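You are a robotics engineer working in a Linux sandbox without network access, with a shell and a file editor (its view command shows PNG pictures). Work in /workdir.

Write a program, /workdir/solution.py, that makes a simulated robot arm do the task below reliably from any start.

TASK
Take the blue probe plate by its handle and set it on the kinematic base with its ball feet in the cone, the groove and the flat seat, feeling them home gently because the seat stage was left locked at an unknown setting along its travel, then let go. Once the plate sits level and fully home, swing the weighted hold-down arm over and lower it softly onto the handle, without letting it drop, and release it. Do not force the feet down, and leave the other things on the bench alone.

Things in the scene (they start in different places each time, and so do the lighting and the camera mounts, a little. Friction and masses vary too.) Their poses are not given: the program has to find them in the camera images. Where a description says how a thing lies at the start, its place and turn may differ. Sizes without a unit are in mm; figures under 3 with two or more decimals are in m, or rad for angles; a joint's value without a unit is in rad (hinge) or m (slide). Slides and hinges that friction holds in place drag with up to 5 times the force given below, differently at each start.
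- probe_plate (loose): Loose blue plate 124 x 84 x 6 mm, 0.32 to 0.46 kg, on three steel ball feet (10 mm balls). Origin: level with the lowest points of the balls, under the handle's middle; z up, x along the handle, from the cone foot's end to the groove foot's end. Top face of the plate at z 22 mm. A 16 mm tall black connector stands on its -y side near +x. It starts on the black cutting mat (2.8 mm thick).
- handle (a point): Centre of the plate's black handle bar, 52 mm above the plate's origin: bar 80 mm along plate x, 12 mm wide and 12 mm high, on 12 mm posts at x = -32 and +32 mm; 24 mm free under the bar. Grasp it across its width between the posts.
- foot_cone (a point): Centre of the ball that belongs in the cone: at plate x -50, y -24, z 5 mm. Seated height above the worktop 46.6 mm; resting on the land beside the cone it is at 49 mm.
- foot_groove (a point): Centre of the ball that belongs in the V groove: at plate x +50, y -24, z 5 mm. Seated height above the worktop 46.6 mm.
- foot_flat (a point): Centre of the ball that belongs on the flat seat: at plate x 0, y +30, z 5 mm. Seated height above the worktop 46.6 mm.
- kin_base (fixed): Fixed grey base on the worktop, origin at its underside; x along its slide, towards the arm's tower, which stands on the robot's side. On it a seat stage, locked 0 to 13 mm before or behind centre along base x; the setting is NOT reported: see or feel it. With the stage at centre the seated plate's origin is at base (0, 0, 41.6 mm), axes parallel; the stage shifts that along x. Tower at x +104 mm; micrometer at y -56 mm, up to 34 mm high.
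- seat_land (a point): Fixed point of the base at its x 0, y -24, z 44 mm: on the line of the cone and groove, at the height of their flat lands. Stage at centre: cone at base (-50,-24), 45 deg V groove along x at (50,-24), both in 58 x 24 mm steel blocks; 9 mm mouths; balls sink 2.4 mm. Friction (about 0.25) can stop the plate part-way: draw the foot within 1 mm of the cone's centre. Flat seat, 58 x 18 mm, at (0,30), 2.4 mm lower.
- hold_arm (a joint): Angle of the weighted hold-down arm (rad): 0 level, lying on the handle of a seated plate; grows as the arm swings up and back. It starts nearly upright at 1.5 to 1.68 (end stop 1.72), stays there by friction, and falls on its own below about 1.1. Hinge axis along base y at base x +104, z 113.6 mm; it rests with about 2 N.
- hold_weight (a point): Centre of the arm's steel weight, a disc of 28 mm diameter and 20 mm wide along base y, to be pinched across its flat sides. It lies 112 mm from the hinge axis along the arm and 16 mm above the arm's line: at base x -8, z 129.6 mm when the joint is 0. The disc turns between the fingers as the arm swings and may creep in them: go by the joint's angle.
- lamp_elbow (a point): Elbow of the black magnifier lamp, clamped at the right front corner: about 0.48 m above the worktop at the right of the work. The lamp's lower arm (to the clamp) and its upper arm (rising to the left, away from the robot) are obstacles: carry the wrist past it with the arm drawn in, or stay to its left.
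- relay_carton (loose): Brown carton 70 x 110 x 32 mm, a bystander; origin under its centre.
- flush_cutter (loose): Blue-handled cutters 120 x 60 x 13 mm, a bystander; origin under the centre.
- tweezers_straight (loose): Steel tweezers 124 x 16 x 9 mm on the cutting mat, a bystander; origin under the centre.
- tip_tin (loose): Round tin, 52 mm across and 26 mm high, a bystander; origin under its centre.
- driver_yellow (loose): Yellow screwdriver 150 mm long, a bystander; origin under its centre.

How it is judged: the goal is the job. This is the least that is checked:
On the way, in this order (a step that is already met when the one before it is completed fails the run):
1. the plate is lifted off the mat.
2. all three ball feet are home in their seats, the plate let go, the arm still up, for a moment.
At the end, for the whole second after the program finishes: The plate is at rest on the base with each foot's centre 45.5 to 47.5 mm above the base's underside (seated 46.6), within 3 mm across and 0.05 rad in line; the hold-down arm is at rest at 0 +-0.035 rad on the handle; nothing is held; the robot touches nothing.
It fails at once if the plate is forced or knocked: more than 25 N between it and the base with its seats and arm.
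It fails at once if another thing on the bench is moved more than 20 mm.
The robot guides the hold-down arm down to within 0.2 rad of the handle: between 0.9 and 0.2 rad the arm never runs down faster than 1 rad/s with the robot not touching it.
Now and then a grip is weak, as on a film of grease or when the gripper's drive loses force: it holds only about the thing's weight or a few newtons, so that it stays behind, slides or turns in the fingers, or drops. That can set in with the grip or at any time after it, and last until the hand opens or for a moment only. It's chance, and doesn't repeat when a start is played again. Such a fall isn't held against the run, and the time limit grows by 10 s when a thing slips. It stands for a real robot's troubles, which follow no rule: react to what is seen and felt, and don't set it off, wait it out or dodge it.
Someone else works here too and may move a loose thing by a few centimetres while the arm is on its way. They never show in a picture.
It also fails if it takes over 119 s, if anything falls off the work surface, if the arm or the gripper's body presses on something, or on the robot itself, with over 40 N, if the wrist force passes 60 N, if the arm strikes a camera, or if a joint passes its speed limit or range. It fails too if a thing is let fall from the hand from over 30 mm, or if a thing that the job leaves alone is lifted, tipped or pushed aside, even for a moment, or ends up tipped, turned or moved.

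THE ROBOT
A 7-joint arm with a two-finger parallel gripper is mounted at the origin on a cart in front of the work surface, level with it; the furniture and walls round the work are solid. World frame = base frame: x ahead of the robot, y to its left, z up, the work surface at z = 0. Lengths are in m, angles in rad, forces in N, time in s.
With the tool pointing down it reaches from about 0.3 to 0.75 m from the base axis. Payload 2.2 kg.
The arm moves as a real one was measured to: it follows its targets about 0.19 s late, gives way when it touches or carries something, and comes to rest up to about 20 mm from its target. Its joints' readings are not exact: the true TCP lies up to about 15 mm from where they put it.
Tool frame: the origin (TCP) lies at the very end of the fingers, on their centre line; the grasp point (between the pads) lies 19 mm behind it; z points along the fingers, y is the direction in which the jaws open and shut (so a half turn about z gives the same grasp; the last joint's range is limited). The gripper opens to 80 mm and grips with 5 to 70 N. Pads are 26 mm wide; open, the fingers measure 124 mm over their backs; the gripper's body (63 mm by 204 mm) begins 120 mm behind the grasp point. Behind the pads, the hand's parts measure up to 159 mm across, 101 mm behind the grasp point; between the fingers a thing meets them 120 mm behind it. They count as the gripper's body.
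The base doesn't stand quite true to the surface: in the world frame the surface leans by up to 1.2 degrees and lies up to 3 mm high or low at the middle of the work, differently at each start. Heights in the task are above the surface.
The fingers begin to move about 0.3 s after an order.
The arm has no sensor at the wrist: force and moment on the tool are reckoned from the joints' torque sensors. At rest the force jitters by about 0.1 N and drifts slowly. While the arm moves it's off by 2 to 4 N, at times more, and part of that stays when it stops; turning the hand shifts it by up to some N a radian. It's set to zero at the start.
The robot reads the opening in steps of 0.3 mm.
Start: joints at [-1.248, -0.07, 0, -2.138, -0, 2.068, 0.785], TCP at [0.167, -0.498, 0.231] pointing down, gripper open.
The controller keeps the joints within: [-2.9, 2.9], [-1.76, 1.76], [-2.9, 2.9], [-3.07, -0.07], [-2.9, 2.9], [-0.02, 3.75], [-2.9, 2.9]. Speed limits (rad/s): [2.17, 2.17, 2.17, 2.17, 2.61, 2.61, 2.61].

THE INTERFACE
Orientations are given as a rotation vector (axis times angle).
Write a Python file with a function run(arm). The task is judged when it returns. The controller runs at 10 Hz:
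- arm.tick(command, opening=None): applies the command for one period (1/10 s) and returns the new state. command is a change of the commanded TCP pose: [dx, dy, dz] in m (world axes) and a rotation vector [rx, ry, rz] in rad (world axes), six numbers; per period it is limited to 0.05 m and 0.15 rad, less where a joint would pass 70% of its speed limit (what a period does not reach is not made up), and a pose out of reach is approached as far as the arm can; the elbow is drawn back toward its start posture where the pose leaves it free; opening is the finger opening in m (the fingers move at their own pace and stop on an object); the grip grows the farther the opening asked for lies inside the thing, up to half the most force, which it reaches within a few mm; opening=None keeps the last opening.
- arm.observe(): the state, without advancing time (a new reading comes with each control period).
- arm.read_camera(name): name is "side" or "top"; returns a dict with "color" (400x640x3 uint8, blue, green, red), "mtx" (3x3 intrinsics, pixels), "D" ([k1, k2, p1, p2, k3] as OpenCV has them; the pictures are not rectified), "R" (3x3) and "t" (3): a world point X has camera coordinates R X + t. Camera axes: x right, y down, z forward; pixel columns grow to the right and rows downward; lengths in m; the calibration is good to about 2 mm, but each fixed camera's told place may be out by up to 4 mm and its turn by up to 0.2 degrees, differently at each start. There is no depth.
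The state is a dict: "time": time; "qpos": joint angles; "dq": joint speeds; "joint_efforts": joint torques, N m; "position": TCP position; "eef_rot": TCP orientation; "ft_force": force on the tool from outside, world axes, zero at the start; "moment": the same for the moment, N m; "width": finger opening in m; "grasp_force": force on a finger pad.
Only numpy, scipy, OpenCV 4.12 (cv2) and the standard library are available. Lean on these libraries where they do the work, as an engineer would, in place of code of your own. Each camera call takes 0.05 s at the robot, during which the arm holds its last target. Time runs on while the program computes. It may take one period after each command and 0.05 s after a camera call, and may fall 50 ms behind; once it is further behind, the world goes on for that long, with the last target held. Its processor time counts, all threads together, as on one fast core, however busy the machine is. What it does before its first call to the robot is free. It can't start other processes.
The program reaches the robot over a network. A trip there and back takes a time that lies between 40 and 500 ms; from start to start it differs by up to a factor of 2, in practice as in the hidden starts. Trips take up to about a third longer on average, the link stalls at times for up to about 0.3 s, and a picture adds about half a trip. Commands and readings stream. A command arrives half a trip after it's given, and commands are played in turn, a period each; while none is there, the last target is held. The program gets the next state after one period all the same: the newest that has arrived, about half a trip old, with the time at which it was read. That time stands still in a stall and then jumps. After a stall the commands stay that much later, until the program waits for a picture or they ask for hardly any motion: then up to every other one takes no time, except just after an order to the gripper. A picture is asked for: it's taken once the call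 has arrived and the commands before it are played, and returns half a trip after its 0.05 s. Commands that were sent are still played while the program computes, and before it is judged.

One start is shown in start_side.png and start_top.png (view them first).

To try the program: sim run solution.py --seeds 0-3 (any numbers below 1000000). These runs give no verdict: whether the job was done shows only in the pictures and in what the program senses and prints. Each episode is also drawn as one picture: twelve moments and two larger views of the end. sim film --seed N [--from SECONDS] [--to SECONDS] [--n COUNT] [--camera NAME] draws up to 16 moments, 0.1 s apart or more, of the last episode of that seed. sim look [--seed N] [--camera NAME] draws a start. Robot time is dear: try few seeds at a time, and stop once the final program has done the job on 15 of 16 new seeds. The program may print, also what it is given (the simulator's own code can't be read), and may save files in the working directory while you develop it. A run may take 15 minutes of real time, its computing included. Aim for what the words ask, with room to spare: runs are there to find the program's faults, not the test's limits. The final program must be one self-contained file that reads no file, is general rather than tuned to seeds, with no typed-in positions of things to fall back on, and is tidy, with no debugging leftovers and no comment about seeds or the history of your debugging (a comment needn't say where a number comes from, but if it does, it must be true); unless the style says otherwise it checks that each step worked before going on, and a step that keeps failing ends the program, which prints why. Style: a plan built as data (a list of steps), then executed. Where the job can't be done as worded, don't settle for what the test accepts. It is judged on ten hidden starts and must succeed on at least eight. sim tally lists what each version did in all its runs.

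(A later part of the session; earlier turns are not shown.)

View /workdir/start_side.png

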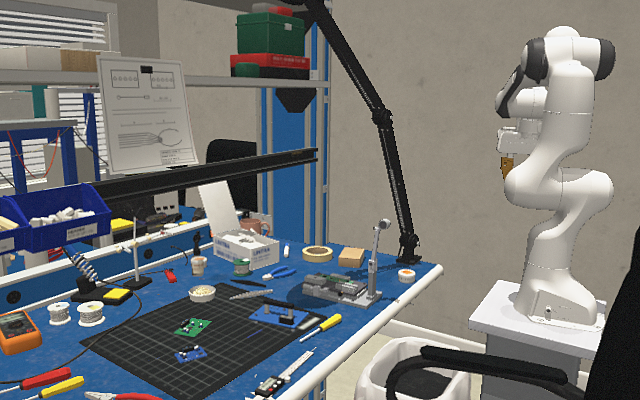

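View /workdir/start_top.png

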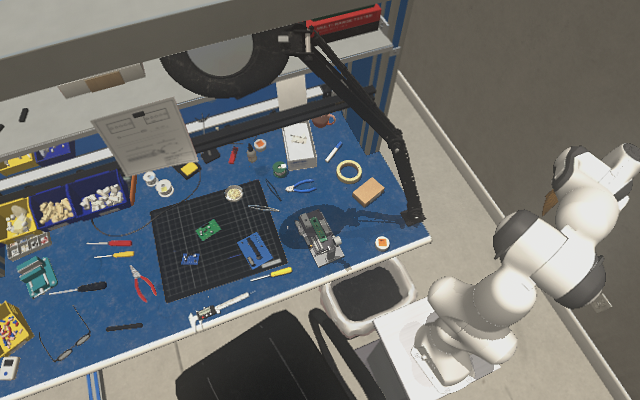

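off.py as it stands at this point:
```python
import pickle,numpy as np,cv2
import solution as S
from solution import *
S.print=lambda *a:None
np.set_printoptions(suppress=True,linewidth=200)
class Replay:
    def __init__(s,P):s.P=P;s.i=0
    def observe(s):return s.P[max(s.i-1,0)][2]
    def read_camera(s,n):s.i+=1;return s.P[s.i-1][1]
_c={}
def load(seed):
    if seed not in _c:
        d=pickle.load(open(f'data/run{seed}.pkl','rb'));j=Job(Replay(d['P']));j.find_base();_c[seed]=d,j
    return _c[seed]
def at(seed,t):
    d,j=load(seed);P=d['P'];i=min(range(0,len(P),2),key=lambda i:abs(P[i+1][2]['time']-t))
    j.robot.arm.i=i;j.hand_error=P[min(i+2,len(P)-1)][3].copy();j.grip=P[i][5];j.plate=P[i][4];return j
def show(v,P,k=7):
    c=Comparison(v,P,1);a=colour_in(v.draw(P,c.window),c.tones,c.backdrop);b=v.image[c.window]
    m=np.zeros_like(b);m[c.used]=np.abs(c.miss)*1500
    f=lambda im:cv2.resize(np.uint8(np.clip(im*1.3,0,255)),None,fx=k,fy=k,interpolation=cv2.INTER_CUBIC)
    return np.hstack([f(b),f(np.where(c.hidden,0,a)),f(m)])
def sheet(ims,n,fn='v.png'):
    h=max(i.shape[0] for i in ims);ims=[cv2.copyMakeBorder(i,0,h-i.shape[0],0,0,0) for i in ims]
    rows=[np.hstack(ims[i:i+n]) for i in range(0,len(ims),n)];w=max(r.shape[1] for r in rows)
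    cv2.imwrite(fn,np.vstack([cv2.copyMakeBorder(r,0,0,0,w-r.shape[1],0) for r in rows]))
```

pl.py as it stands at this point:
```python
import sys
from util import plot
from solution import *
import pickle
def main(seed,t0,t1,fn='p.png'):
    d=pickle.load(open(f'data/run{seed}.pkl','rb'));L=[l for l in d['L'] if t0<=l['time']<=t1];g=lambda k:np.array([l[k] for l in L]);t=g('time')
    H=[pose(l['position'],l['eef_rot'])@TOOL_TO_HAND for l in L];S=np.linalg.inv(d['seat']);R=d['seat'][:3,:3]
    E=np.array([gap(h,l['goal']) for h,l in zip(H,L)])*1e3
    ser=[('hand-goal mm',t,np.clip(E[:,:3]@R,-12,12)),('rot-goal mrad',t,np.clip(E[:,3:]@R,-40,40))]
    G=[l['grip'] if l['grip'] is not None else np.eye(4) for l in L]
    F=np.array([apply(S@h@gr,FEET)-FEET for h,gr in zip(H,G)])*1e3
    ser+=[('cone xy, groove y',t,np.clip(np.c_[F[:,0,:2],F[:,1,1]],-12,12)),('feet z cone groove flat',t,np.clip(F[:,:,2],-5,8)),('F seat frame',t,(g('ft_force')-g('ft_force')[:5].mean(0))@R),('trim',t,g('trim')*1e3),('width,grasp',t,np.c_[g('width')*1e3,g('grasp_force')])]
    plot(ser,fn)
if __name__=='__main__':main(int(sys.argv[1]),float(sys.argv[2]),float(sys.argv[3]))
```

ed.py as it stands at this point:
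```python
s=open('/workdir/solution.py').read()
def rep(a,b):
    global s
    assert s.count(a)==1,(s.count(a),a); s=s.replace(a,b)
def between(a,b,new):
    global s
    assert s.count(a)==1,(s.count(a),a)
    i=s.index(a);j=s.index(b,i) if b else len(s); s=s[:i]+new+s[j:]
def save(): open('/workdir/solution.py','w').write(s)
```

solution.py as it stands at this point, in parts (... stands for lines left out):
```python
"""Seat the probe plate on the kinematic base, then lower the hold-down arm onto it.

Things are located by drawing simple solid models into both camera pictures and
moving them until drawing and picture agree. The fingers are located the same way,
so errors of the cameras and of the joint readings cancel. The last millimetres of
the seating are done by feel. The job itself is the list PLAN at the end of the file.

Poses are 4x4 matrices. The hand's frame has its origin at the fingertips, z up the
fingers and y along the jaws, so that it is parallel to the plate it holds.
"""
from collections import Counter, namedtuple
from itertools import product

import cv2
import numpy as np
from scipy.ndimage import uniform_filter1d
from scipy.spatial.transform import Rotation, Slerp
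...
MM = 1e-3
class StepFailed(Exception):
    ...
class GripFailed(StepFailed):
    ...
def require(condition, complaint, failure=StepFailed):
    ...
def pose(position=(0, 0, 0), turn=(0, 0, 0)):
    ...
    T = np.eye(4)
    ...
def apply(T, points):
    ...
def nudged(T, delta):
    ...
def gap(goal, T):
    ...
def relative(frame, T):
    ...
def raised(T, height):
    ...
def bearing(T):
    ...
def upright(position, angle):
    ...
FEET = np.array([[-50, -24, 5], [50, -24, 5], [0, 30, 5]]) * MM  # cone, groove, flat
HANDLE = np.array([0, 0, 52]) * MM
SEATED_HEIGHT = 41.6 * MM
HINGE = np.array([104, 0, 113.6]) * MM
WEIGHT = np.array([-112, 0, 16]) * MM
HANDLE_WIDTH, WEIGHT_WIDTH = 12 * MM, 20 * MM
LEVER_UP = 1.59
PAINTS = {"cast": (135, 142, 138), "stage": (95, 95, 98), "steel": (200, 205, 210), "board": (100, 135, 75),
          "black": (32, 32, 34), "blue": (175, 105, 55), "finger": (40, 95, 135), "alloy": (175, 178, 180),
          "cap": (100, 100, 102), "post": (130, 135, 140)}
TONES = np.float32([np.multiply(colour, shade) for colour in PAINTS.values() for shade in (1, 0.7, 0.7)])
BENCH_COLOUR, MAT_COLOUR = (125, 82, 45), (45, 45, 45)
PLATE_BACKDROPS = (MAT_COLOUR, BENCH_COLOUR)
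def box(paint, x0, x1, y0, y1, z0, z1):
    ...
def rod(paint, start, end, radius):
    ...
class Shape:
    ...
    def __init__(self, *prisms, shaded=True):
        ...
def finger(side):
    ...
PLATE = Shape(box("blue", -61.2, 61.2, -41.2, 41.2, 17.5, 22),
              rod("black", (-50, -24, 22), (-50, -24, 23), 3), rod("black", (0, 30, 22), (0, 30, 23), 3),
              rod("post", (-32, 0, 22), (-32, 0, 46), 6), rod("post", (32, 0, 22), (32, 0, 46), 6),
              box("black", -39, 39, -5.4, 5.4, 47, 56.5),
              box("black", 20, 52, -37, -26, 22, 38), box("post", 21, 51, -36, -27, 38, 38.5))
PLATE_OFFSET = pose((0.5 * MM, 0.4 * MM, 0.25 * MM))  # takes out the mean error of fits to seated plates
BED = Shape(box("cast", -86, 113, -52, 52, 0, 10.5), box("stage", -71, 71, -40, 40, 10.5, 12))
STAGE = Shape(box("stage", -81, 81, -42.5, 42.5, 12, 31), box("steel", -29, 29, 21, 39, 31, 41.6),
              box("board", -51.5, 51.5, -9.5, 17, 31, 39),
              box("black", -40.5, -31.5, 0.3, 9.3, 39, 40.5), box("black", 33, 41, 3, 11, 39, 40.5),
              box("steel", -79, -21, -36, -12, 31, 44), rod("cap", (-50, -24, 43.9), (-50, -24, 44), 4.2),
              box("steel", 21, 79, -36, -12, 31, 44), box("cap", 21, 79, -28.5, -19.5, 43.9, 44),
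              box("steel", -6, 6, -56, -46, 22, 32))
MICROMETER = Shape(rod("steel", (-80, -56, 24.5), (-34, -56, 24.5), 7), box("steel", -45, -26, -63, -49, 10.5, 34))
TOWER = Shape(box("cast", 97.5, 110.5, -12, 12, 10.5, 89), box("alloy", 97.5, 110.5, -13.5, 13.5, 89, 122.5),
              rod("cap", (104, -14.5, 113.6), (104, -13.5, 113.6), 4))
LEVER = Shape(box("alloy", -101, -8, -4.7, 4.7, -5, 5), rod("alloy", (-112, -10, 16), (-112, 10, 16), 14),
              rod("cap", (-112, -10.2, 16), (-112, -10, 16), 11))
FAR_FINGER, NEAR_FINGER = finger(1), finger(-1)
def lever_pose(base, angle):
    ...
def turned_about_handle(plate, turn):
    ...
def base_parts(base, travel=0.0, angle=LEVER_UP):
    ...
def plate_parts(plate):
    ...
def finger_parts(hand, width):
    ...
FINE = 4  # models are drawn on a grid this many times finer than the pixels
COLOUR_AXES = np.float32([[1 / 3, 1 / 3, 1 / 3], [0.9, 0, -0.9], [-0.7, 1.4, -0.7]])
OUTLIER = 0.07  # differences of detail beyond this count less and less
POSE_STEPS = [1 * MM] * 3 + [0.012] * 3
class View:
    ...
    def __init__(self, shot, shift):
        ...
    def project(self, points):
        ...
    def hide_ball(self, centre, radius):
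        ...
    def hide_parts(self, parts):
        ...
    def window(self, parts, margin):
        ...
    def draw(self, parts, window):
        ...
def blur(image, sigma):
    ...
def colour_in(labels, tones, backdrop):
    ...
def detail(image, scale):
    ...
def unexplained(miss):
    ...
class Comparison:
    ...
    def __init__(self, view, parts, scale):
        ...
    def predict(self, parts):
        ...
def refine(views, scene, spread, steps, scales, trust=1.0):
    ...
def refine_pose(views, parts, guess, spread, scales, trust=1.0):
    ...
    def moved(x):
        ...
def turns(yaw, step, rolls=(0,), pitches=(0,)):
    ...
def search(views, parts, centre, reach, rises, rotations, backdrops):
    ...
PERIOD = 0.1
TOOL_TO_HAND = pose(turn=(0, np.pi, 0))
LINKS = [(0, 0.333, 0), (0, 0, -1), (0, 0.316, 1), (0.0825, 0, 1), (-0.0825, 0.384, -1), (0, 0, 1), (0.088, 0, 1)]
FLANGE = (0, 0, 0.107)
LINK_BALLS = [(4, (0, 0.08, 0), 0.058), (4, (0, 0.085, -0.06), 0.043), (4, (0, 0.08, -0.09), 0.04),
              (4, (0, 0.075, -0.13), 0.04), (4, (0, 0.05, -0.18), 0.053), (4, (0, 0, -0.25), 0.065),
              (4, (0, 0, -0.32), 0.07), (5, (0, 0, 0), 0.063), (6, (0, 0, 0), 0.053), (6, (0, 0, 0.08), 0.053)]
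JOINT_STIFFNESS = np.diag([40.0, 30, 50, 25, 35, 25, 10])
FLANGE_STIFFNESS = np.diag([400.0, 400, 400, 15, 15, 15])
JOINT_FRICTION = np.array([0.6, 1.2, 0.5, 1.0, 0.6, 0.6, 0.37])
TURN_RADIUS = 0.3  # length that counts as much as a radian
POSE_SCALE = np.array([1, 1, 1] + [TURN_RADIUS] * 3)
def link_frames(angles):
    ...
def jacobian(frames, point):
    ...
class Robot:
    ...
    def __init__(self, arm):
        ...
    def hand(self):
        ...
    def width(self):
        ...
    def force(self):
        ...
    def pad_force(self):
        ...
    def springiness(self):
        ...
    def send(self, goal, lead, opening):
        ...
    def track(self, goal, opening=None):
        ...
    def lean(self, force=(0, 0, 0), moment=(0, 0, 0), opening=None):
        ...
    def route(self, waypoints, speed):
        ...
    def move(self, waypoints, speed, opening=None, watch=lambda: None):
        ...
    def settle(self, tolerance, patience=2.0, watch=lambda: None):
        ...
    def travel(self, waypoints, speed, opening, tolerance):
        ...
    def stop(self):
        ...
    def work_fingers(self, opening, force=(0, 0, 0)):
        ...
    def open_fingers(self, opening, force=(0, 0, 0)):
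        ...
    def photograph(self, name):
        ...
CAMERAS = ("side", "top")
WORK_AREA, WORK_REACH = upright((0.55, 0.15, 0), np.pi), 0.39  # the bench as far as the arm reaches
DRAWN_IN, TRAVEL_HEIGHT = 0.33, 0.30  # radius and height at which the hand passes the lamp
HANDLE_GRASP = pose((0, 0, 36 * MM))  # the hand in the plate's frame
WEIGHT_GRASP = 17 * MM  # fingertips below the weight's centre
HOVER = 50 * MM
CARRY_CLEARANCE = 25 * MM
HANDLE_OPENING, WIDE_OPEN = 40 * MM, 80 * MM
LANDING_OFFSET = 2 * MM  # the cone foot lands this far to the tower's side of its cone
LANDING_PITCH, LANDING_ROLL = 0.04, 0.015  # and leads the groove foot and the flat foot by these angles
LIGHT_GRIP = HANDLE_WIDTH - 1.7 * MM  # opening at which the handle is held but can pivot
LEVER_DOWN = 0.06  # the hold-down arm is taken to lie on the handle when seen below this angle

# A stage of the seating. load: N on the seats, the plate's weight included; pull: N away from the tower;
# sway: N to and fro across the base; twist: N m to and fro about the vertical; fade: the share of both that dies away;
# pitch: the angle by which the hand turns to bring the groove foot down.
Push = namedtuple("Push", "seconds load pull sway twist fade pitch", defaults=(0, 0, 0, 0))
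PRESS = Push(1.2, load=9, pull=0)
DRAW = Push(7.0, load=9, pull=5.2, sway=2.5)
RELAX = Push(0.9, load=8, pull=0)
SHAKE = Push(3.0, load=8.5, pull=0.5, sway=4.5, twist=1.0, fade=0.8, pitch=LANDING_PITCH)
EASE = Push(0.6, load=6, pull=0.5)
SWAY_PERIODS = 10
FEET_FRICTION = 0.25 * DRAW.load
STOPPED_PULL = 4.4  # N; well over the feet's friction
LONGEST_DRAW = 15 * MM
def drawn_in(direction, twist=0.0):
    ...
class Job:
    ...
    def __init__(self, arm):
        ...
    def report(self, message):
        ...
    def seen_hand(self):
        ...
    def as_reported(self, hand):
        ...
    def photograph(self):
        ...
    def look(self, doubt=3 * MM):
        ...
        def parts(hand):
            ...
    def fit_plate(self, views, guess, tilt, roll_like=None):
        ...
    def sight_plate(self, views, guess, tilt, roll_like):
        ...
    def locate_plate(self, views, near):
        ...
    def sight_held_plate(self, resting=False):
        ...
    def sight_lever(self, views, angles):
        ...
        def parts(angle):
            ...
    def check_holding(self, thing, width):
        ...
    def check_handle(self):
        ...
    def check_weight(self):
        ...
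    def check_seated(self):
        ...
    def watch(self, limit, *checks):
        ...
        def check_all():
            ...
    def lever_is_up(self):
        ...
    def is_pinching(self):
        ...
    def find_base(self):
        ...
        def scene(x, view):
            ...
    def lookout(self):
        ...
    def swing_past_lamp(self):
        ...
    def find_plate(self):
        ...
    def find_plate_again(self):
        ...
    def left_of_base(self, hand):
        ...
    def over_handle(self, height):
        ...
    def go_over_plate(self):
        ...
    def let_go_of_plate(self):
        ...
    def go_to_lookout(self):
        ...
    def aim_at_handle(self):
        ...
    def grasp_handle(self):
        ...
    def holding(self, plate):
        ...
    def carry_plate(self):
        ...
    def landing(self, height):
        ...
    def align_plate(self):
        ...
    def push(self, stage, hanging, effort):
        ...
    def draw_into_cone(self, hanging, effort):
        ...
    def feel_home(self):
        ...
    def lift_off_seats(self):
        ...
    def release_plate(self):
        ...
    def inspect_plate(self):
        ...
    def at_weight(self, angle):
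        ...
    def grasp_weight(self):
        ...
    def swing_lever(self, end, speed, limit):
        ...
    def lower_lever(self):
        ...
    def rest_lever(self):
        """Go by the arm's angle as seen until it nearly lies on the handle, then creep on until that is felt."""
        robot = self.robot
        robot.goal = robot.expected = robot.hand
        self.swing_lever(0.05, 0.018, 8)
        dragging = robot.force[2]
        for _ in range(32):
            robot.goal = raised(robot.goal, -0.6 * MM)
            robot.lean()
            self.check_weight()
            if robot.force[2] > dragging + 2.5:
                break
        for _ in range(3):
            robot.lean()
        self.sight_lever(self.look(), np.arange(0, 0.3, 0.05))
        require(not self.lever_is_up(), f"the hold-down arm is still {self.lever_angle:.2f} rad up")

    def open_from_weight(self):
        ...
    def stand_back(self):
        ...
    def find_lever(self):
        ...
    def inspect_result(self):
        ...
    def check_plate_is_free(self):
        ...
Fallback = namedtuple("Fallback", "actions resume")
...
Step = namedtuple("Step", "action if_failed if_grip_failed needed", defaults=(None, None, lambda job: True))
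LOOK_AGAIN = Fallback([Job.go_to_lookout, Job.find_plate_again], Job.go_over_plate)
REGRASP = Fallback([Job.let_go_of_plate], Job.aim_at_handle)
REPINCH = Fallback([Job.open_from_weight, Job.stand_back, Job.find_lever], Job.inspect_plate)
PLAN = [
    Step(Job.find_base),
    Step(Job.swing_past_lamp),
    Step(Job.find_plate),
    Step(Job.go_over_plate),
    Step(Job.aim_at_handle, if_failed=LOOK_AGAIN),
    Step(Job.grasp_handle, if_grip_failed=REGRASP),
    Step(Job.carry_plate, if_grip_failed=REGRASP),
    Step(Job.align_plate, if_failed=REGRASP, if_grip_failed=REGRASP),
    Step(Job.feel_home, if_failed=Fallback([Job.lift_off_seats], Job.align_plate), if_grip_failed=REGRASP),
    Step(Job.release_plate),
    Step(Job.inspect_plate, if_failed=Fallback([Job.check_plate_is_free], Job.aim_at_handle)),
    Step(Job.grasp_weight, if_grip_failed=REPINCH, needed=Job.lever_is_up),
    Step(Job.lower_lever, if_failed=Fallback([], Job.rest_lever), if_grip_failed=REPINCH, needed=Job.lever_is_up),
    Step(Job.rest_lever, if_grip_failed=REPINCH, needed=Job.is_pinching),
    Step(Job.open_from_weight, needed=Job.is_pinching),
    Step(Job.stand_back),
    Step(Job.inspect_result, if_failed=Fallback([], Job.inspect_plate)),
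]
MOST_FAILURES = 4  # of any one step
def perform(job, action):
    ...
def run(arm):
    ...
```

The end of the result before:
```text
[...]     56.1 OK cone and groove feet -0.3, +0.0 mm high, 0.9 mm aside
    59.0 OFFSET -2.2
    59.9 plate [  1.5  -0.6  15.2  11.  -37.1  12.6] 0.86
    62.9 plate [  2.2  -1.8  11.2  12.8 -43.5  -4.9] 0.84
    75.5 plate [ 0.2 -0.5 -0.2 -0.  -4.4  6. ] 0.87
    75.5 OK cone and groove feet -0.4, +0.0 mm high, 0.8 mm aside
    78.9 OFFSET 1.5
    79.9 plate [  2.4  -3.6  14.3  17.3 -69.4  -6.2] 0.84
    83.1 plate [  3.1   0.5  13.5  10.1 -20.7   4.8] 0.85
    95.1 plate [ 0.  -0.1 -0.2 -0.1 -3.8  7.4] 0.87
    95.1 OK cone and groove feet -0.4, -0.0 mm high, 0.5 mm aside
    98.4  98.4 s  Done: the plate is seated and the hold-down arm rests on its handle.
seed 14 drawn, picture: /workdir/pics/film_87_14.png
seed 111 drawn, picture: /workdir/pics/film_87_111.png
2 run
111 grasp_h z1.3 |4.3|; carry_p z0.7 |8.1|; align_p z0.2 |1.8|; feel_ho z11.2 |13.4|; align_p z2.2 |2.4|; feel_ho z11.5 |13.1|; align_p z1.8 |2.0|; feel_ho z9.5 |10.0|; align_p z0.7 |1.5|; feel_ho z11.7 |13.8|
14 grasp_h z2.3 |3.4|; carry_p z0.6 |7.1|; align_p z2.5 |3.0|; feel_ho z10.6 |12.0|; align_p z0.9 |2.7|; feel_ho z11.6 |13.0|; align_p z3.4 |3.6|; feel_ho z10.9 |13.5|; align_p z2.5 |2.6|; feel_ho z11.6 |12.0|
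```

```bash
cd /workdir && cat > lv.py <<'E'
from off import *
for seed in (2,3,4,6,7,9,10,11,12,13,5,1,129,123):
    d,j=load(seed);P=d['P'];o=[]
    for k in (len(P)-6,len(P)-4,len(P)-2):
        j=at(seed,P[k+1][2]['time'])
        try: j.sight_lever(j.look(),np.arange(0,.3,.05));o.append('%.3f(w%.0f)'%(j.lever_angle,P[k][2]['width']*1e3))
        except StepFailed as e:o.append('x')
    print(seed,*o)
E
python3 lv.py; python3 pl.py 129 58 66
```

View /workdir/p.png

```text
2 0.039(w17) 0.002(w17) -0.003(w60)
3 0.256(w18) 0.014(w18) -0.013(w80)
4 0.272(w18) -0.019(w18) -0.015(w80)
6 0.267(w18) -0.024(w18) -0.018(w80)
7 0.246(w18) -0.010(w18) -0.010(w80)
9 0.237(w18) -0.005(w18) -0.009(w80)
10 0.031(w18) -0.013(w80) -0.013(w80)
11 -0.009(w18) -0.011(w80) -0.011(w80)
12 -0.014(w18) -0.014(w80) -0.014(w80)
13 -0.026(w18) -0.016(w80) -0.016(w80)
5 -0.002(w18) -0.004(w80) -0.004(w80)
1 -0.021(w18) -0.018(w80) -0.018(w80)
129 0.152(w18) -0.026(w18) -0.008(w80)
123 0.177(w18) -0.001(w18) -0.005(w80)
```

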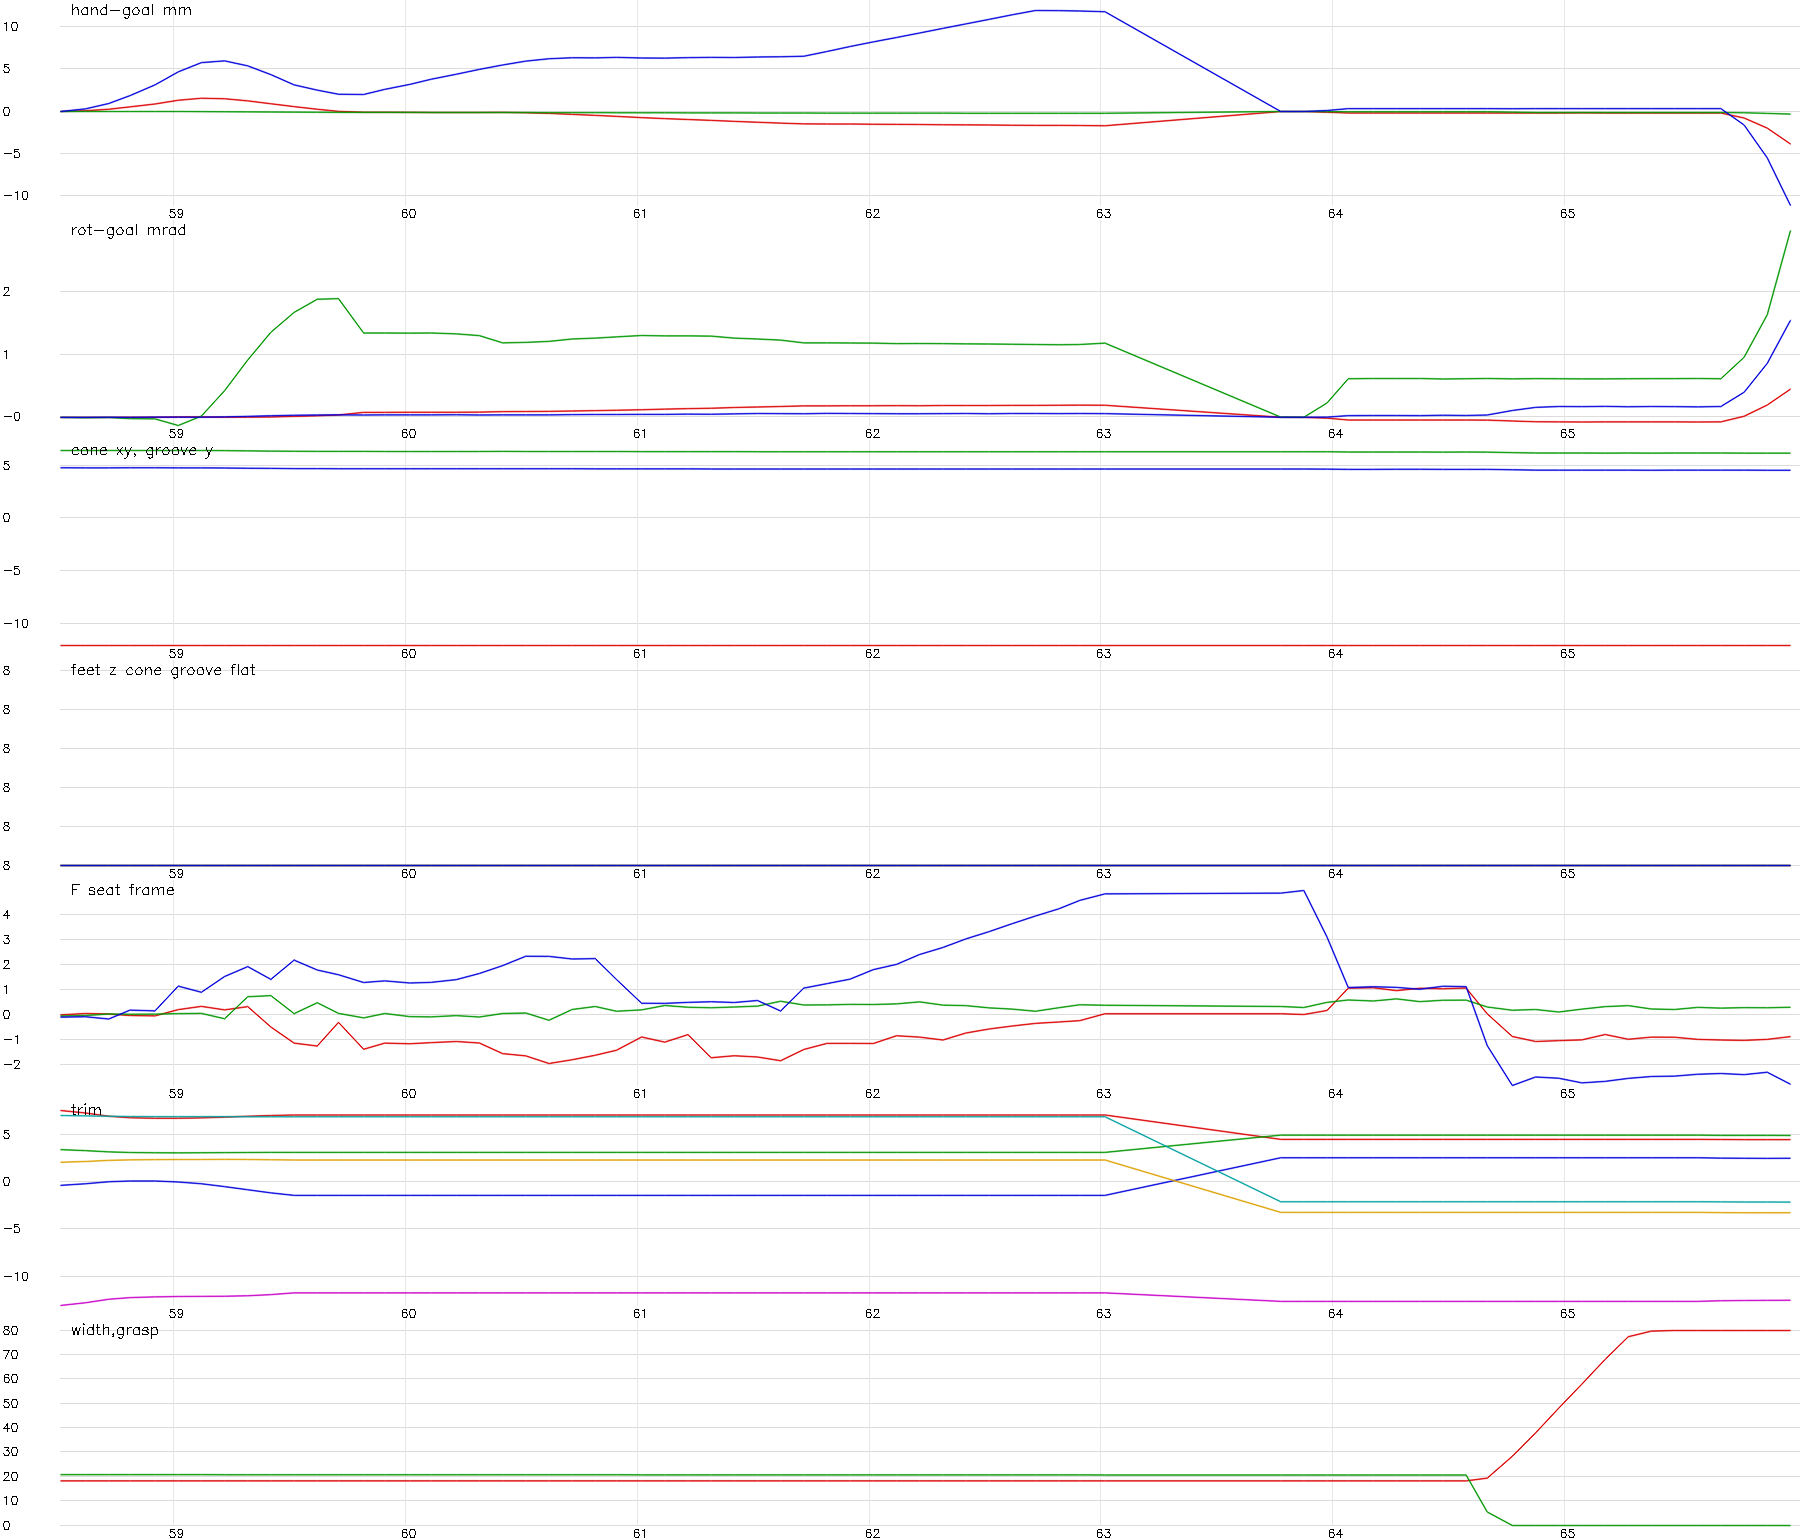

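```bash
cd /workdir && cat > e5.py <<'E'
from ed import rep,between,save
rep('LEVER_DOWN = 0.06  # the hold-down arm is taken to lie on the handle when seen below this angle',
    'LEVER_DOWN = 0.025  # the hold-down arm is taken to lie on the handle when seen below this angle\nLEVER_DOWN_PINCHED = 0.06  # the same while the fingers hide its weight')
rep('''require(not self.lever_is_up(), f"the hold-down arm is still''','''require(self.lever_angle < LEVER_DOWN_PINCHED, f"the hold-down arm is still''')
rep('''the seating are done by feel. The job itself is the list PLAN at the end of the file.

''','''the seating are done by feel. The job itself is the list PLAN at the end of the file.
In names, the hold-down arm is called the lever.

''')
save()
E
python3 e5.py; awk 'length>120{print FILENAME": "FNR}' solution.py; python3 - <<'E'
import re,collections
s=open('/workdir/solution.py').read()
c=collections.Counter(re.findall(r'[A-Za-z_]\w*',s))
print([n for n in re.findall(r'(?m)^\s*def (\w+)',s)+re.findall(r'\b[A-Z][A-Z_]{2,}\b',s) if c[n]==1])
E
sed -n '495,1010p' solution.py
```

```text
['run', 'INTER_AREA', 'TM_CCORR_NORMED']


# ---------------------------------------------------------------- the job

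CAMERAS = ("side", "top")
WORK_AREA, WORK_REACH = upright((0.55, 0.15, 0), np.pi), 0.39  # the bench as far as the arm reaches
DRAWN_IN, TRAVEL_HEIGHT = 0.33, 0.30  # radius and height at which the hand passes the lamp
HANDLE_GRASP = pose((0, 0, 36 * MM))  # the hand in the plate's frame
WEIGHT_GRASP = 17 * MM  # fingertips below the weight's centre
HOVER = 50 * MM
CARRY_CLEARANCE = 25 * MM
HANDLE_OPENING, WIDE_OPEN = 40 * MM, 80 * MM
LANDING_OFFSET = 2 * MM  # the cone foot lands this far to the tower's side of its cone
LANDING_PITCH, LANDING_ROLL = 0.04, 0.015  # and leads the groove foot and the flat foot by these angles
LIGHT_GRIP = HANDLE_WIDTH - 1.7 * MM  # opening at which the handle is held but can pivot
LEVER_DOWN = 0.025  # the hold-down arm is taken to lie on the handle when seen below this angle
LEVER_DOWN_PINCHED = 0.06  # the same while the fingers hide its weight

# A stage of the seating. load: N on the seats, the plate's weight included; pull: N away from the tower;
# sway: N to and fro across the base; twist: N m to and fro about the vertical; fade: the share of both that dies away;
# pitch: the angle by which the hand turns to bring the groove foot down.
Push = namedtuple("Push", "seconds load pull sway twist fade pitch", defaults=(0, 0, 0, 0))
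PRESS = Push(1.2, load=9, pull=0)
DRAW = Push(7.0, load=9, pull=5.2, sway=2.5)
RELAX = Push(0.9, load=8, pull=0)
SHAKE = Push(3.0, load=8.5, pull=0.5, sway=4.5, twist=1.0, fade=0.8, pitch=LANDING_PITCH)
EASE = Push(0.6, load=6, pull=0.5)
SWAY_PERIODS = 10
FEET_FRICTION = 0.25 * DRAW.load
STOPPED_PULL = 4.4  # N; well over the feet's friction
LONGEST_DRAW = 15 * MM


def drawn_in(direction, twist=0.0):
    """The hand's pose in the given direction from the robot's base axis, with the arm drawn in."""
    place = DRAWN_IN * np.cos(direction), DRAWN_IN * np.sin(direction), TRAVEL_HEIGHT
    return upright(place, direction + np.pi + twist)


class Job:
    """What is known of the scene, in the frame in which the cameras see it, and the steps of the job."""

    def __init__(self, arm):
        self.robot = Robot(arm)
        self.shifts = np.zeros((len(CAMERAS), 2))  # pixels by which each calibration is out
        self.hand_error = np.zeros(6)  # nudge from the hand as reported to the hand as seen
        self.base = self.seat = self.plate = self.lever_angle = None
        self.free_trim = np.zeros(6)  # the robot's trim before it takes hold of the weight
        self.grip = None  # the held plate in the frame of the hand as reported

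    def report(self, message):
        print(f"{self.robot.state['time']:5.1f} s  {message}")

    # -- seeing

    def seen_hand(self):
        return nudged(self.robot.hand, self.hand_error)

    def as_reported(self, hand):
        return nudged(hand, -self.hand_error)

    def photograph(self):
        """Both views, with the robot's links blanked out."""
        robot, views, times = self.robot, [], []
        for name, shift in zip(CAMERAS, self.shifts):
            views.append(View(robot.photograph(name), shift))
            times.append(robot.state["time"])
        trip = (times[1] - times[0] - 0.05) / 1.5
        robot.delay = int(np.clip(round(trip / PERIOD), 1, 5))
        frames, hand = link_frames(robot.state["qpos"]), self.seen_hand()
        balls = [(apply(frames[link], centre) + self.hand_error[:3] / 2, radius) for link, centre, radius in LINK_BALLS]
        balls += [(apply(hand, (0, y, 0.165)), 0.04) for y in np.linspace(-0.08, 0.08, 7)]
        for view, (centre, radius) in product(views, balls):
            view.hide_ball(centre, radius)
        return views

    def look(self, doubt=3 * MM):
        """Both views without links or fingers. Updates the hand's error, which may be out by about doubt."""
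        def parts(hand):
            return finger_parts(hand, self.robot.width)

        views = self.photograph()
        scales = (4, 4, 3, 2, 2, 1.4, 1, 1) if doubt > 5 * MM else (2, 1.4, 1, 1)
        hand, agreement = refine_pose(views, parts, self.seen_hand(), np.repeat([doubt, 1.5 * doubt], 3), scales, 0.1)
        error = gap(hand, self.robot.hand)
        require(agreement > 0.5 and np.linalg.norm(error[:3]) < 35 * MM, "cannot make out the fingers")
        self.hand_error = error
        for view in views:
            view.hide_parts(parts(hand))
        return views

    def fit_plate(self, views, guess, tilt, roll_like=None):
        """The plate's pose and agreement. Its roll shows poorly, so it is copied from roll_like where given."""
        for view in views:
            view.hide_parts([(TOWER, self.base), (LEVER, lever_pose(self.base, self.lever_angle))])
        spread = [0.01, 0.01, 0.01, tilt, tilt, 0.1]
        if roll_like is not None:
            guess = turned_about_handle(guess, (relative(guess, roll_like)[3], 0, 0))
            spread[3] = 0.0003
        return refine_pose(views, plate_parts, guess, spread, (2, 2, 1.4, 1.4, 1, 1, 1, 1))

    def sight_plate(self, views, guess, tilt, roll_like):
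        """Measure the plate where it is known to be."""
        plate, agreement = self.fit_plate(views, guess, tilt, roll_like)
        require(agreement > 0.65, "cannot make out the plate")
        self.plate = plate

    def locate_plate(self, views, near):
        """Find the plate round the pose near: lying level or, after a fall, askew on or against the base."""
        level = upright((*near[:2, 3], self.base[2, 3]), np.arctan2(near[1, 0], near[0, 0]))
        askew = turns(0.6, 0.2, rolls=(-0.3, 0, 0.3, 0.6), pitches=(-0.3, 0, 0.3))
        fits = []
        for rotations, tilt in ((turns(0.5, 0.1), 0.05), (askew, 0.2)):
            guess = search(views, plate_parts, level, 0.09, np.arange(-3, 50, 6) * MM, rotations, PLATE_BACKDROPS)
            fits.append(self.fit_plate(views, guess, tilt))
            if fits[-1][1] > 0.82:
                break
        plate, agreement = max(fits, key=lambda fit: fit[1])
        require(agreement > 0.75, "cannot find the plate")
        self.plate = plate

    def sight_held_plate(self, resting=False):
        """Measure how the plate lies in the hand; returns how far the handle has slid since the last time."""
        views, expected = self.look(), self.robot.hand @ self.grip
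        guess = search(views, plate_parts, expected, 9 * MM, np.arange(-15, 13, 3) * MM,
                       turns(0, 1, pitches=np.arange(-0.3, 0.31, 0.1)), [BENCH_COLOUR])
        self.sight_plate(views, guess, 0.1, roll_like=self.seat if resting else self.seen_hand())
        # The hand tilts only a little after a plate that hangs askew, least towards the tower; the seats do the rest.
        roll, pitch = relative(self.seen_hand(), self.plate)[3:5]
        levelled = turned_about_handle(self.plate, (-roll, np.clip(pitch, -0.03, 0.1) - pitch, 0))
        self.grip = np.linalg.inv(self.robot.hand) @ levelled
        return np.linalg.norm(apply(self.plate, HANDLE) - apply(expected, HANDLE))

    def sight_lever(self, views, angles):
        """Fit the hold-down arm's angle, starting from the likeliest of the given ones."""
        def parts(angle):
            return [(LEVER, lever_pose(self.base, angle))]

        guess = max(angles, key=lambda angle: sum(Comparison(view, parts(angle), 1.4).evidence for view in views))
        x, agreement = refine(views, lambda x, view: parts(guess + x[0]), [0.1], [0.01], (1.4, 1.4, 1, 1))
        require(agreement > 0.5, "cannot make out the hold-down arm")
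        self.lever_angle = guess + x[0]

    # -- checks

    def check_holding(self, thing, width):
        held = -6 * MM < self.robot.width - width < 3 * MM and self.robot.pad_force > 0.2
        require(held, f"the {thing} is not between the fingers", GripFailed)

    def check_handle(self):
        self.check_holding("handle", HANDLE_WIDTH)

    def check_weight(self):
        self.check_holding("weight", WEIGHT_WIDTH)

    def check_seated(self):
        cone, groove, _ = apply(np.linalg.inv(self.seat) @ self.plate, FEET) - FEET
        aside, high, slope = max(*np.abs(cone[:2]), abs(groove[1])), max(cone[2], groove[2]), groove[2] - cone[2]
        finding = f"cone and groove feet {cone[2] / MM:+.1f}, {groove[2] / MM:+.1f} mm high, {aside / MM:.1f} mm aside"
        require(aside < 2.8 * MM and high < 1.7 * MM and slope < 1.5 * MM, f"the plate is not home, {finding}")
        return finding

    def watch(self, limit, *checks):
        """What to check while moving: that the force stays within limit of what it is now, and the given checks."""
        start = self.robot.force

        def check_all():
            for check in checks:
                check()
            require(np.linalg.norm(self.robot.force - start) < limit, "the hand ran into something", GripFailed)

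        return check_all

    def lever_is_up(self):
        return self.lever_angle > LEVER_DOWN

    def is_pinching(self):
        return self.robot.width < WEIGHT_WIDTH + 5 * MM

    # -- finding and fetching the plate

    def find_base(self):
        views = self.photograph()
        guess = search(views[1:], base_parts, WORK_AREA, WORK_REACH, [0], turns(1.2, 0.15), [BENCH_COLOUR])
        guess = search(views, base_parts, guess, 0.03, [-0.006, 0, 0.006], turns(0.2, 0.05), [BENCH_COLOUR])

        def scene(x, view):
            view.shift = x[8:].reshape(-1, 2)[views.index(view)]
            return base_parts(nudged(guess, x), x[6], LEVER_UP + x[7])

        # x: the base's pose, the stage's travel, the hold-down arm's angle, and the cameras' shifts
        spread = [0.03, 0.03, 0.005, 0.012, 0.012, 0.2, 0.01, 0.08] + [1.3] * 4
        x, agreement = refine(views, scene, spread, POSE_STEPS + [MM, 0.01] + [0.35] * 4,
                              (3, 3, 2, 2, 2, 1.4, 1.4, 1, 1, 1, 1))
        require(agreement > 0.7, "cannot make out the base")
        self.base, self.lever_angle, self.shifts = nudged(guess, x), LEVER_UP + x[7], x[8:].reshape(-1, 2)
        self.seat = self.base @ pose((x[6], 0, SEATED_HEIGHT))

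    def lookout(self):
        """A pose left of the lamp in which both cameras see the fingers and the bench."""
        return drawn_in(bearing(self.base) + 0.3, -0.9)

    def swing_past_lamp(self):
        arc = np.linspace(bearing(self.robot.hand) + 0.15, bearing(self.base), 12)
        self.robot.travel([drawn_in(direction) for direction in arc] + [self.lookout()], 0.45, WIDE_OPEN, 8 * MM)

    def find_plate(self):
        views = self.look(doubt=8 * MM)
        guess = search(views[1:], plate_parts, WORK_AREA, WORK_REACH, [0], turns(1.6, 0.2), [MAT_COLOUR])
        self.locate_plate(views, guess)

    def find_plate_again(self):
        self.locate_plate(self.look(doubt=8 * MM), self.plate)

    def left_of_base(self, hand):
        """A waypoint, turned like hand, that keeps clear of both the raised weight and the lamp."""
        waypoint = hand.copy()
        waypoint[:3, 3] = apply(self.base, (0.07, -0.16, TRAVEL_HEIGHT - 0.02))
        return waypoint

    def over_handle(self, height):
        return self.as_reported(self.plate @ raised(HANDLE_GRASP, height))

    def go_over_plate(self):
        hover = self.over_handle(HOVER)
        self.robot.travel([self.left_of_base(hover), hover], 0.25, HANDLE_OPENING, 4 * MM)

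    def let_go_of_plate(self):
        """Set down whatever is still held, open the hand and draw it off the handle."""
        robot = self.robot
        robot.stop()
        if self.grip is not None:
            self.plate = robot.hand @ self.grip
            hanging, lowest = robot.force[2], robot.hand[2, 3] - (self.plate[2, 3] - self.base[2, 3]) - 10 * MM
            while robot.width > HANDLE_WIDTH / 2 and robot.force[2] < hanging + 6 and robot.goal[2, 3] > lowest:
                robot.track(raised(robot.goal, -1.5 * MM))
        self.grip = None
        robot.open_fingers(HANDLE_OPENING)
        robot.move([robot.goal @ pose((0, 0, HOVER))], 0.12)
        robot.settle(8 * MM, 0.8)

    def go_to_lookout(self):
        self.robot.travel([self.left_of_base(self.lookout()), self.lookout()], 0.25, WIDE_OPEN, 8 * MM)

    def aim_at_handle(self):
        """Look again from close by, until the plate is found lying under the hand."""
        for _ in range(3):
            self.locate_plate(self.look(), self.plate)
            hover = self.over_handle(HOVER)
            if np.linalg.norm(gap(hover, self.robot.goal) * POSE_SCALE) < 30 * MM:
                return
            self.robot.travel([hover], 0.12, HANDLE_OPENING, 4 * MM)
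        raise StepFailed("the plate keeps moving")

    def grasp_handle(self):
        robot, watch = self.robot, self.watch(10)
        robot.move([self.over_handle(HOVER - 5 * MM), self.over_handle(0)], 0.06, HANDLE_OPENING, watch)
        robot.settle(2 * MM, watch=watch)
        robot.work_fingers(0.0)
        self.check_handle()
        require(robot.pad_force > 28, "the grip on the handle is weak", GripFailed)
        self.grip = np.linalg.inv(robot.hand) @ self.plate

    def holding(self, plate):
        """The hand's goal that puts the held plate at the given pose."""
        return plate @ np.linalg.inv(self.grip)

    def carry_plate(self):
        """Lift, then come in from the side of the base so as to keep clear of its tower."""
        robot = self.robot
        above = self.seat @ pose((0, 0, CARRY_CLEARANCE))
        beside = above @ pose((-5 * MM, np.clip(relative(self.seat, self.plate)[1], -0.11, 0.11), 0))
        lifted = raised(self.plate, above[2, 3] + 10 * MM - apply(self.plate, FEET)[:, 2].min())
        watch = self.watch(16, self.check_handle)
        robot.move([self.holding(plate) for plate in (lifted, beside, above)], 0.1, watch=watch)
        robot.settle(2 * MM, watch=watch)

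    # -- seating the plate

    def landing(self, height):
        """The hand's goal for the cone foot at the given height above its seat, leading the other feet."""
        dipped = pose(FEET[0] + (LANDING_OFFSET, 0, height), (LANDING_ROLL, -LANDING_PITCH, 0)) @ pose(-FEET[0])
        return self.holding(self.seat @ dipped)

    def align_plate(self):
        """Bring the plate, as seen in the hand, to just above its seats."""
        for height in (10 * MM, 7 * MM):
            self.sight_held_plate()
            watch = self.watch(12, self.check_handle)
            self.robot.move([self.landing(height)], 0.03, watch=watch)
            self.robot.settle(1.2 * MM, 1.5, watch)

    def push(self, stage, hanging, effort):
        """Regulate the load and pull on the plate, as felt against the force while it was hanging free.

        effort is the pull and load being asked of the arm, and is updated in place.
        Yields the pull felt and the hand's place along the base, period by period.
        """
        robot, axes = self.robot, self.seat[:3, :3]
        lever = axes @ (FEET[0] * (0.5, 0.5, 1) - HANDLE_GRASP[:3, 3])
        count = round(stage.seconds / PERIOD)
        for i in range(count):
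            pull, _, load = (robot.force - hanging) @ axes
            self.check_handle()
            require(robot.goal[2, 3] - robot.hand[2, 3] < 10 * MM, "the fingers slid down the handle", GripFailed)
            require(load < 16, "the plate is pressed too hard")
            yield pull, robot.hand[:3, 3] @ axes[:, 0]
            effort[:] = np.clip(effort + (0.1, 0.15) * np.array([stage.pull - pull, stage.load - load]), -3, 16)
            wave = -np.sin(2 * np.pi * i / SWAY_PERIODS) * (1 - stage.fade * i / count)
            # The pull that the cone bears is aimed at the cone foot, or it would swing the plate out of the groove.
            aim = -max(pull - FEET_FRICTION, 0) * FEET[0, 1] / FEET[0, 0]
            force = axes @ (-effort[0], aim + stage.sway * wave, -effort[1])
            robot.goal = robot.goal @ pose(turn=(0, stage.pitch / count, 0))
            robot.lean(force, np.cross(lever, force) + axes[:, 2] * stage.twist * wave, LIGHT_GRIP)

    def draw_into_cone(self, hanging, effort):
        """Draw the plate along its groove; true once it has stood firm against the pull for a whole sway."""
        pulls, places = [], []
        for pull, place in self.push(DRAW, hanging, effort):
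            pulls.append(pull)
            places.append(place)
            if places[0] - place > LONGEST_DRAW:
                break
            if len(pulls) > SWAY_PERIODS and np.mean(pulls[-SWAY_PERIODS:]) > STOPPED_PULL:
                if abs(places[-1 - SWAY_PERIODS] - place) < 1 * MM:
                    return True
        return False

    def feel_home(self):
        """Land lightly, draw the cone foot until its cone stops it, and shake the groove foot into its groove.

        Both the tilt and a draw away from the tower load the cone foot, so that it does not climb out again.
        """
        hanging, effort = self.robot.force, np.array([0.0, 1.0])
        self.robot.move([self.landing(0)], 0.008, watch=self.watch(12, self.check_handle))
        list(self.push(PRESS, hanging, effort))
        caught = self.draw_into_cone(hanging, effort)
        for stage in (RELAX, SHAKE, EASE) if caught else (EASE,):
            list(self.push(stage, hanging, effort))
        slid = self.sight_held_plate(resting=True)
        require(slid < 7 * MM, "the handle slid in the fingers", GripFailed)
        require(caught, "the cone did not stop its foot")
        return self.check_seated()

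    def lift_off_seats(self):
        robot = self.robot
        robot.stop()
        robot.work_fingers(0.0)
        robot.move([raised(robot.goal, 10 * MM), self.landing(12 * MM)], 0.04)
        robot.settle(3 * MM)

    def release_plate(self):
        robot = self.robot
        robot.open_fingers(HANDLE_OPENING, self.seat[:3, :3] @ (-1, 0, -4))
        self.grip = None
        robot.move([self.over_handle(HOVER)], 0.08)
        robot.open_fingers(WIDE_OPEN)

    def inspect_plate(self):
        views = self.look()
        self.sight_lever(views, [self.lever_angle])
        self.sight_plate(views, self.plate, 0.03, roll_like=self.seat)
        return f"{self.check_seated()}; hold-down arm at {self.lever_angle:.3f} rad"

    # -- lowering the hold-down arm

    def at_weight(self, angle):
        """The hand's pose, as seen, for pinching the weight with the arm at the given angle."""
        centre = apply(lever_pose(np.eye(4), angle), WEIGHT)
        return self.base @ pose(centre - (0, 0, WEIGHT_GRASP))

    def grasp_weight(self):
        """Come up to the weight with the open fingers on either side of the arm, and pinch it."""
        robot, watch = self.robot, self.watch(12)
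        pinch = self.at_weight(self.lever_angle)
        robot.move([self.as_reported(pinch @ pose((-45 * MM, 0, 0)))], 0.12, WIDE_OPEN, watch)
        robot.settle(4 * MM, watch=watch)
        self.look()
        robot.move([self.as_reported(pinch)], 0.08, 50 * MM, watch)
        robot.settle(1.5 * MM, watch=watch)
        self.free_trim = robot.trim.copy()
        robot.work_fingers(WEIGHT_WIDTH - 2.2 * MM)
        self.check_weight()
        require(robot.pad_force > 15, "the grip on the weight is weak", GripFailed)

    def swing_lever(self, end, speed, limit):
        robot, start = self.robot, self.at_weight(self.lever_angle)
        shifts = [gap(self.at_weight(angle), start)[:3] for angle in np.linspace(self.lever_angle, end, 15)[1:]]
        robot.move([pose(shift) @ robot.goal for shift in shifts], speed, watch=self.watch(limit, self.check_weight))
        self.lever_angle = end

    def lower_lever(self):
        self.swing_lever(0.16, 0.045, 22)
        self.robot.settle(3 * MM, 1.0, self.check_weight)
        self.sight_lever(self.look(), np.arange(0, 0.6, 0.05))

    def rest_lever(self):
        """Go by the arm's angle as seen until it nearly lies on the handle, then creep on until that is felt."""
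        robot = self.robot
        robot.goal = robot.expected = robot.hand
        self.swing_lever(0.05, 0.018, 8)
        dragging = robot.force[2]
        for _ in range(32):
            robot.goal = raised(robot.goal, -0.6 * MM)
            robot.lean()
            self.check_weight()
            if robot.force[2] > dragging + 2.5:
                break
        for _ in range(3):
            robot.lean()
        self.sight_lever(self.look(), np.arange(0, 0.3, 0.05))
        require(self.lever_angle < LEVER_DOWN_PINCHED, f"the hold-down arm is still {self.lever_angle:.2f} rad up")

    def open_from_weight(self):
        """Take the strain out of the robot, then open the hand."""
        self.robot.trim = self.free_trim.copy()
        self.robot.stop()
        self.robot.open_fingers(WIDE_OPEN)

    def stand_back(self):
        self.robot.travel([self.over_handle(HOVER + 40 * MM)], 0.12, WIDE_OPEN, 6 * MM)

    def find_lever(self):
        self.sight_lever(self.look(), np.arange(0, 1.73, 0.05))

    def inspect_result(self):
        finding = self.inspect_plate()
        require(not self.lever_is_up(), f"the hold-down arm stands at {self.lever_angle:.2f} rad")
        return finding

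    def check_plate_is_free(self):
        require(self.lever_angle > 1.3, "the hold-down arm lies over the plate")


# ---------------------------------------------------------------- the plan

# After a failure the actions are done, then the plan goes on from the step 'resume'.
Fallback = namedtuple("Fallback", "actions resume")
# A step without a fallback for its failure is simply tried again; it is skipped unless needed(job).
Step = namedtuple("Step", "action if_failed if_grip_failed needed", defaults=(None, None, lambda job: True))

LOOK_AGAIN = Fallback([Job.go_to_lookout, Job.find_plate_again], Job.go_over_plate)
REGRASP = Fallback([Job.let_go_of_plate], Job.aim_at_handle)
REPINCH = Fallback([Job.open_from_weight, Job.stand_back, Job.find_lever], Job.inspect_plate)

PLAN = [
    Step(Job.find_base),
    Step(Job.swing_past_lamp),
    Step(Job.find_plate),
    Step(Job.go_over_plate),
    Step(Job.aim_at_handle, if_failed=LOOK_AGAIN),
    Step(Job.grasp_handle, if_grip_failed=REGRASP),
    Step(Job.carry_plate, if_grip_failed=REGRASP),
    Step(Job.align_plate, if_failed=REGRASP, if_grip_failed=REGRASP),
    Step(Job.feel_home, if_failed=Fallback([Job.lift_off_seats], Job.align_plate), if_grip_failed=REGRASP),
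    Step(Job.release_plate),
    Step(Job.inspect_plate, if_failed=Fallback([Job.check_plate_is_free], Job.aim_at_handle)),
    Step(Job.grasp_weight, if_grip_failed=REPINCH, needed=Job.lever_is_up),
    Step(Job.lower_lever, if_failed=Fallback([], Job.rest_lever), if_grip_failed=REPINCH, needed=Job.lever_is_up),
    Step(Job.rest_lever, if_grip_failed=REPINCH, needed=Job.is_pinching),
    Step(Job.open_from_weight, needed=Job.is_pinching),
    Step(Job.stand_back),
    Step(Job.inspect_result, if_failed=Fallback([], Job.inspect_plate)),
]
MOST_FAILURES = 4  # of any one step


def perform(job, action):
    """Do an action, and print what it has found, if anything."""
    finding = action(job)
    if finding:
        job.report(f"{action.__name__}: {finding}")


def run(arm):
    job, failures, index = Job(arm), Counter(), 0
    actions = [step.action for step in PLAN]
    while index < len(PLAN):
        step = PLAN[index]
        name = step.action.__name__
        try:
            if step.needed(job):
                perform(job, step.action)
            index += 1
        except StepFailed as failure:
            job.report(f"{name} failed: {failure}")
            failures[name] += 1
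            if failures[name] >= MOST_FAILURES:
                job.report(f"Stopped: {name} keeps failing.")
                return
            fallback = step.if_grip_failed if isinstance(failure, GripFailed) else step.if_failed
            fallback = fallback or Fallback([], step.action)
            try:
                for action in fallback.actions:
                    perform(job, action)
            except StepFailed as reason:
                job.report(f"Stopped: cannot recover, {reason}.")
                return
            index = actions.index(fallback.resume)
    job.report("Done: the plate is seated and the hold-down arm rests on its handle.")
```

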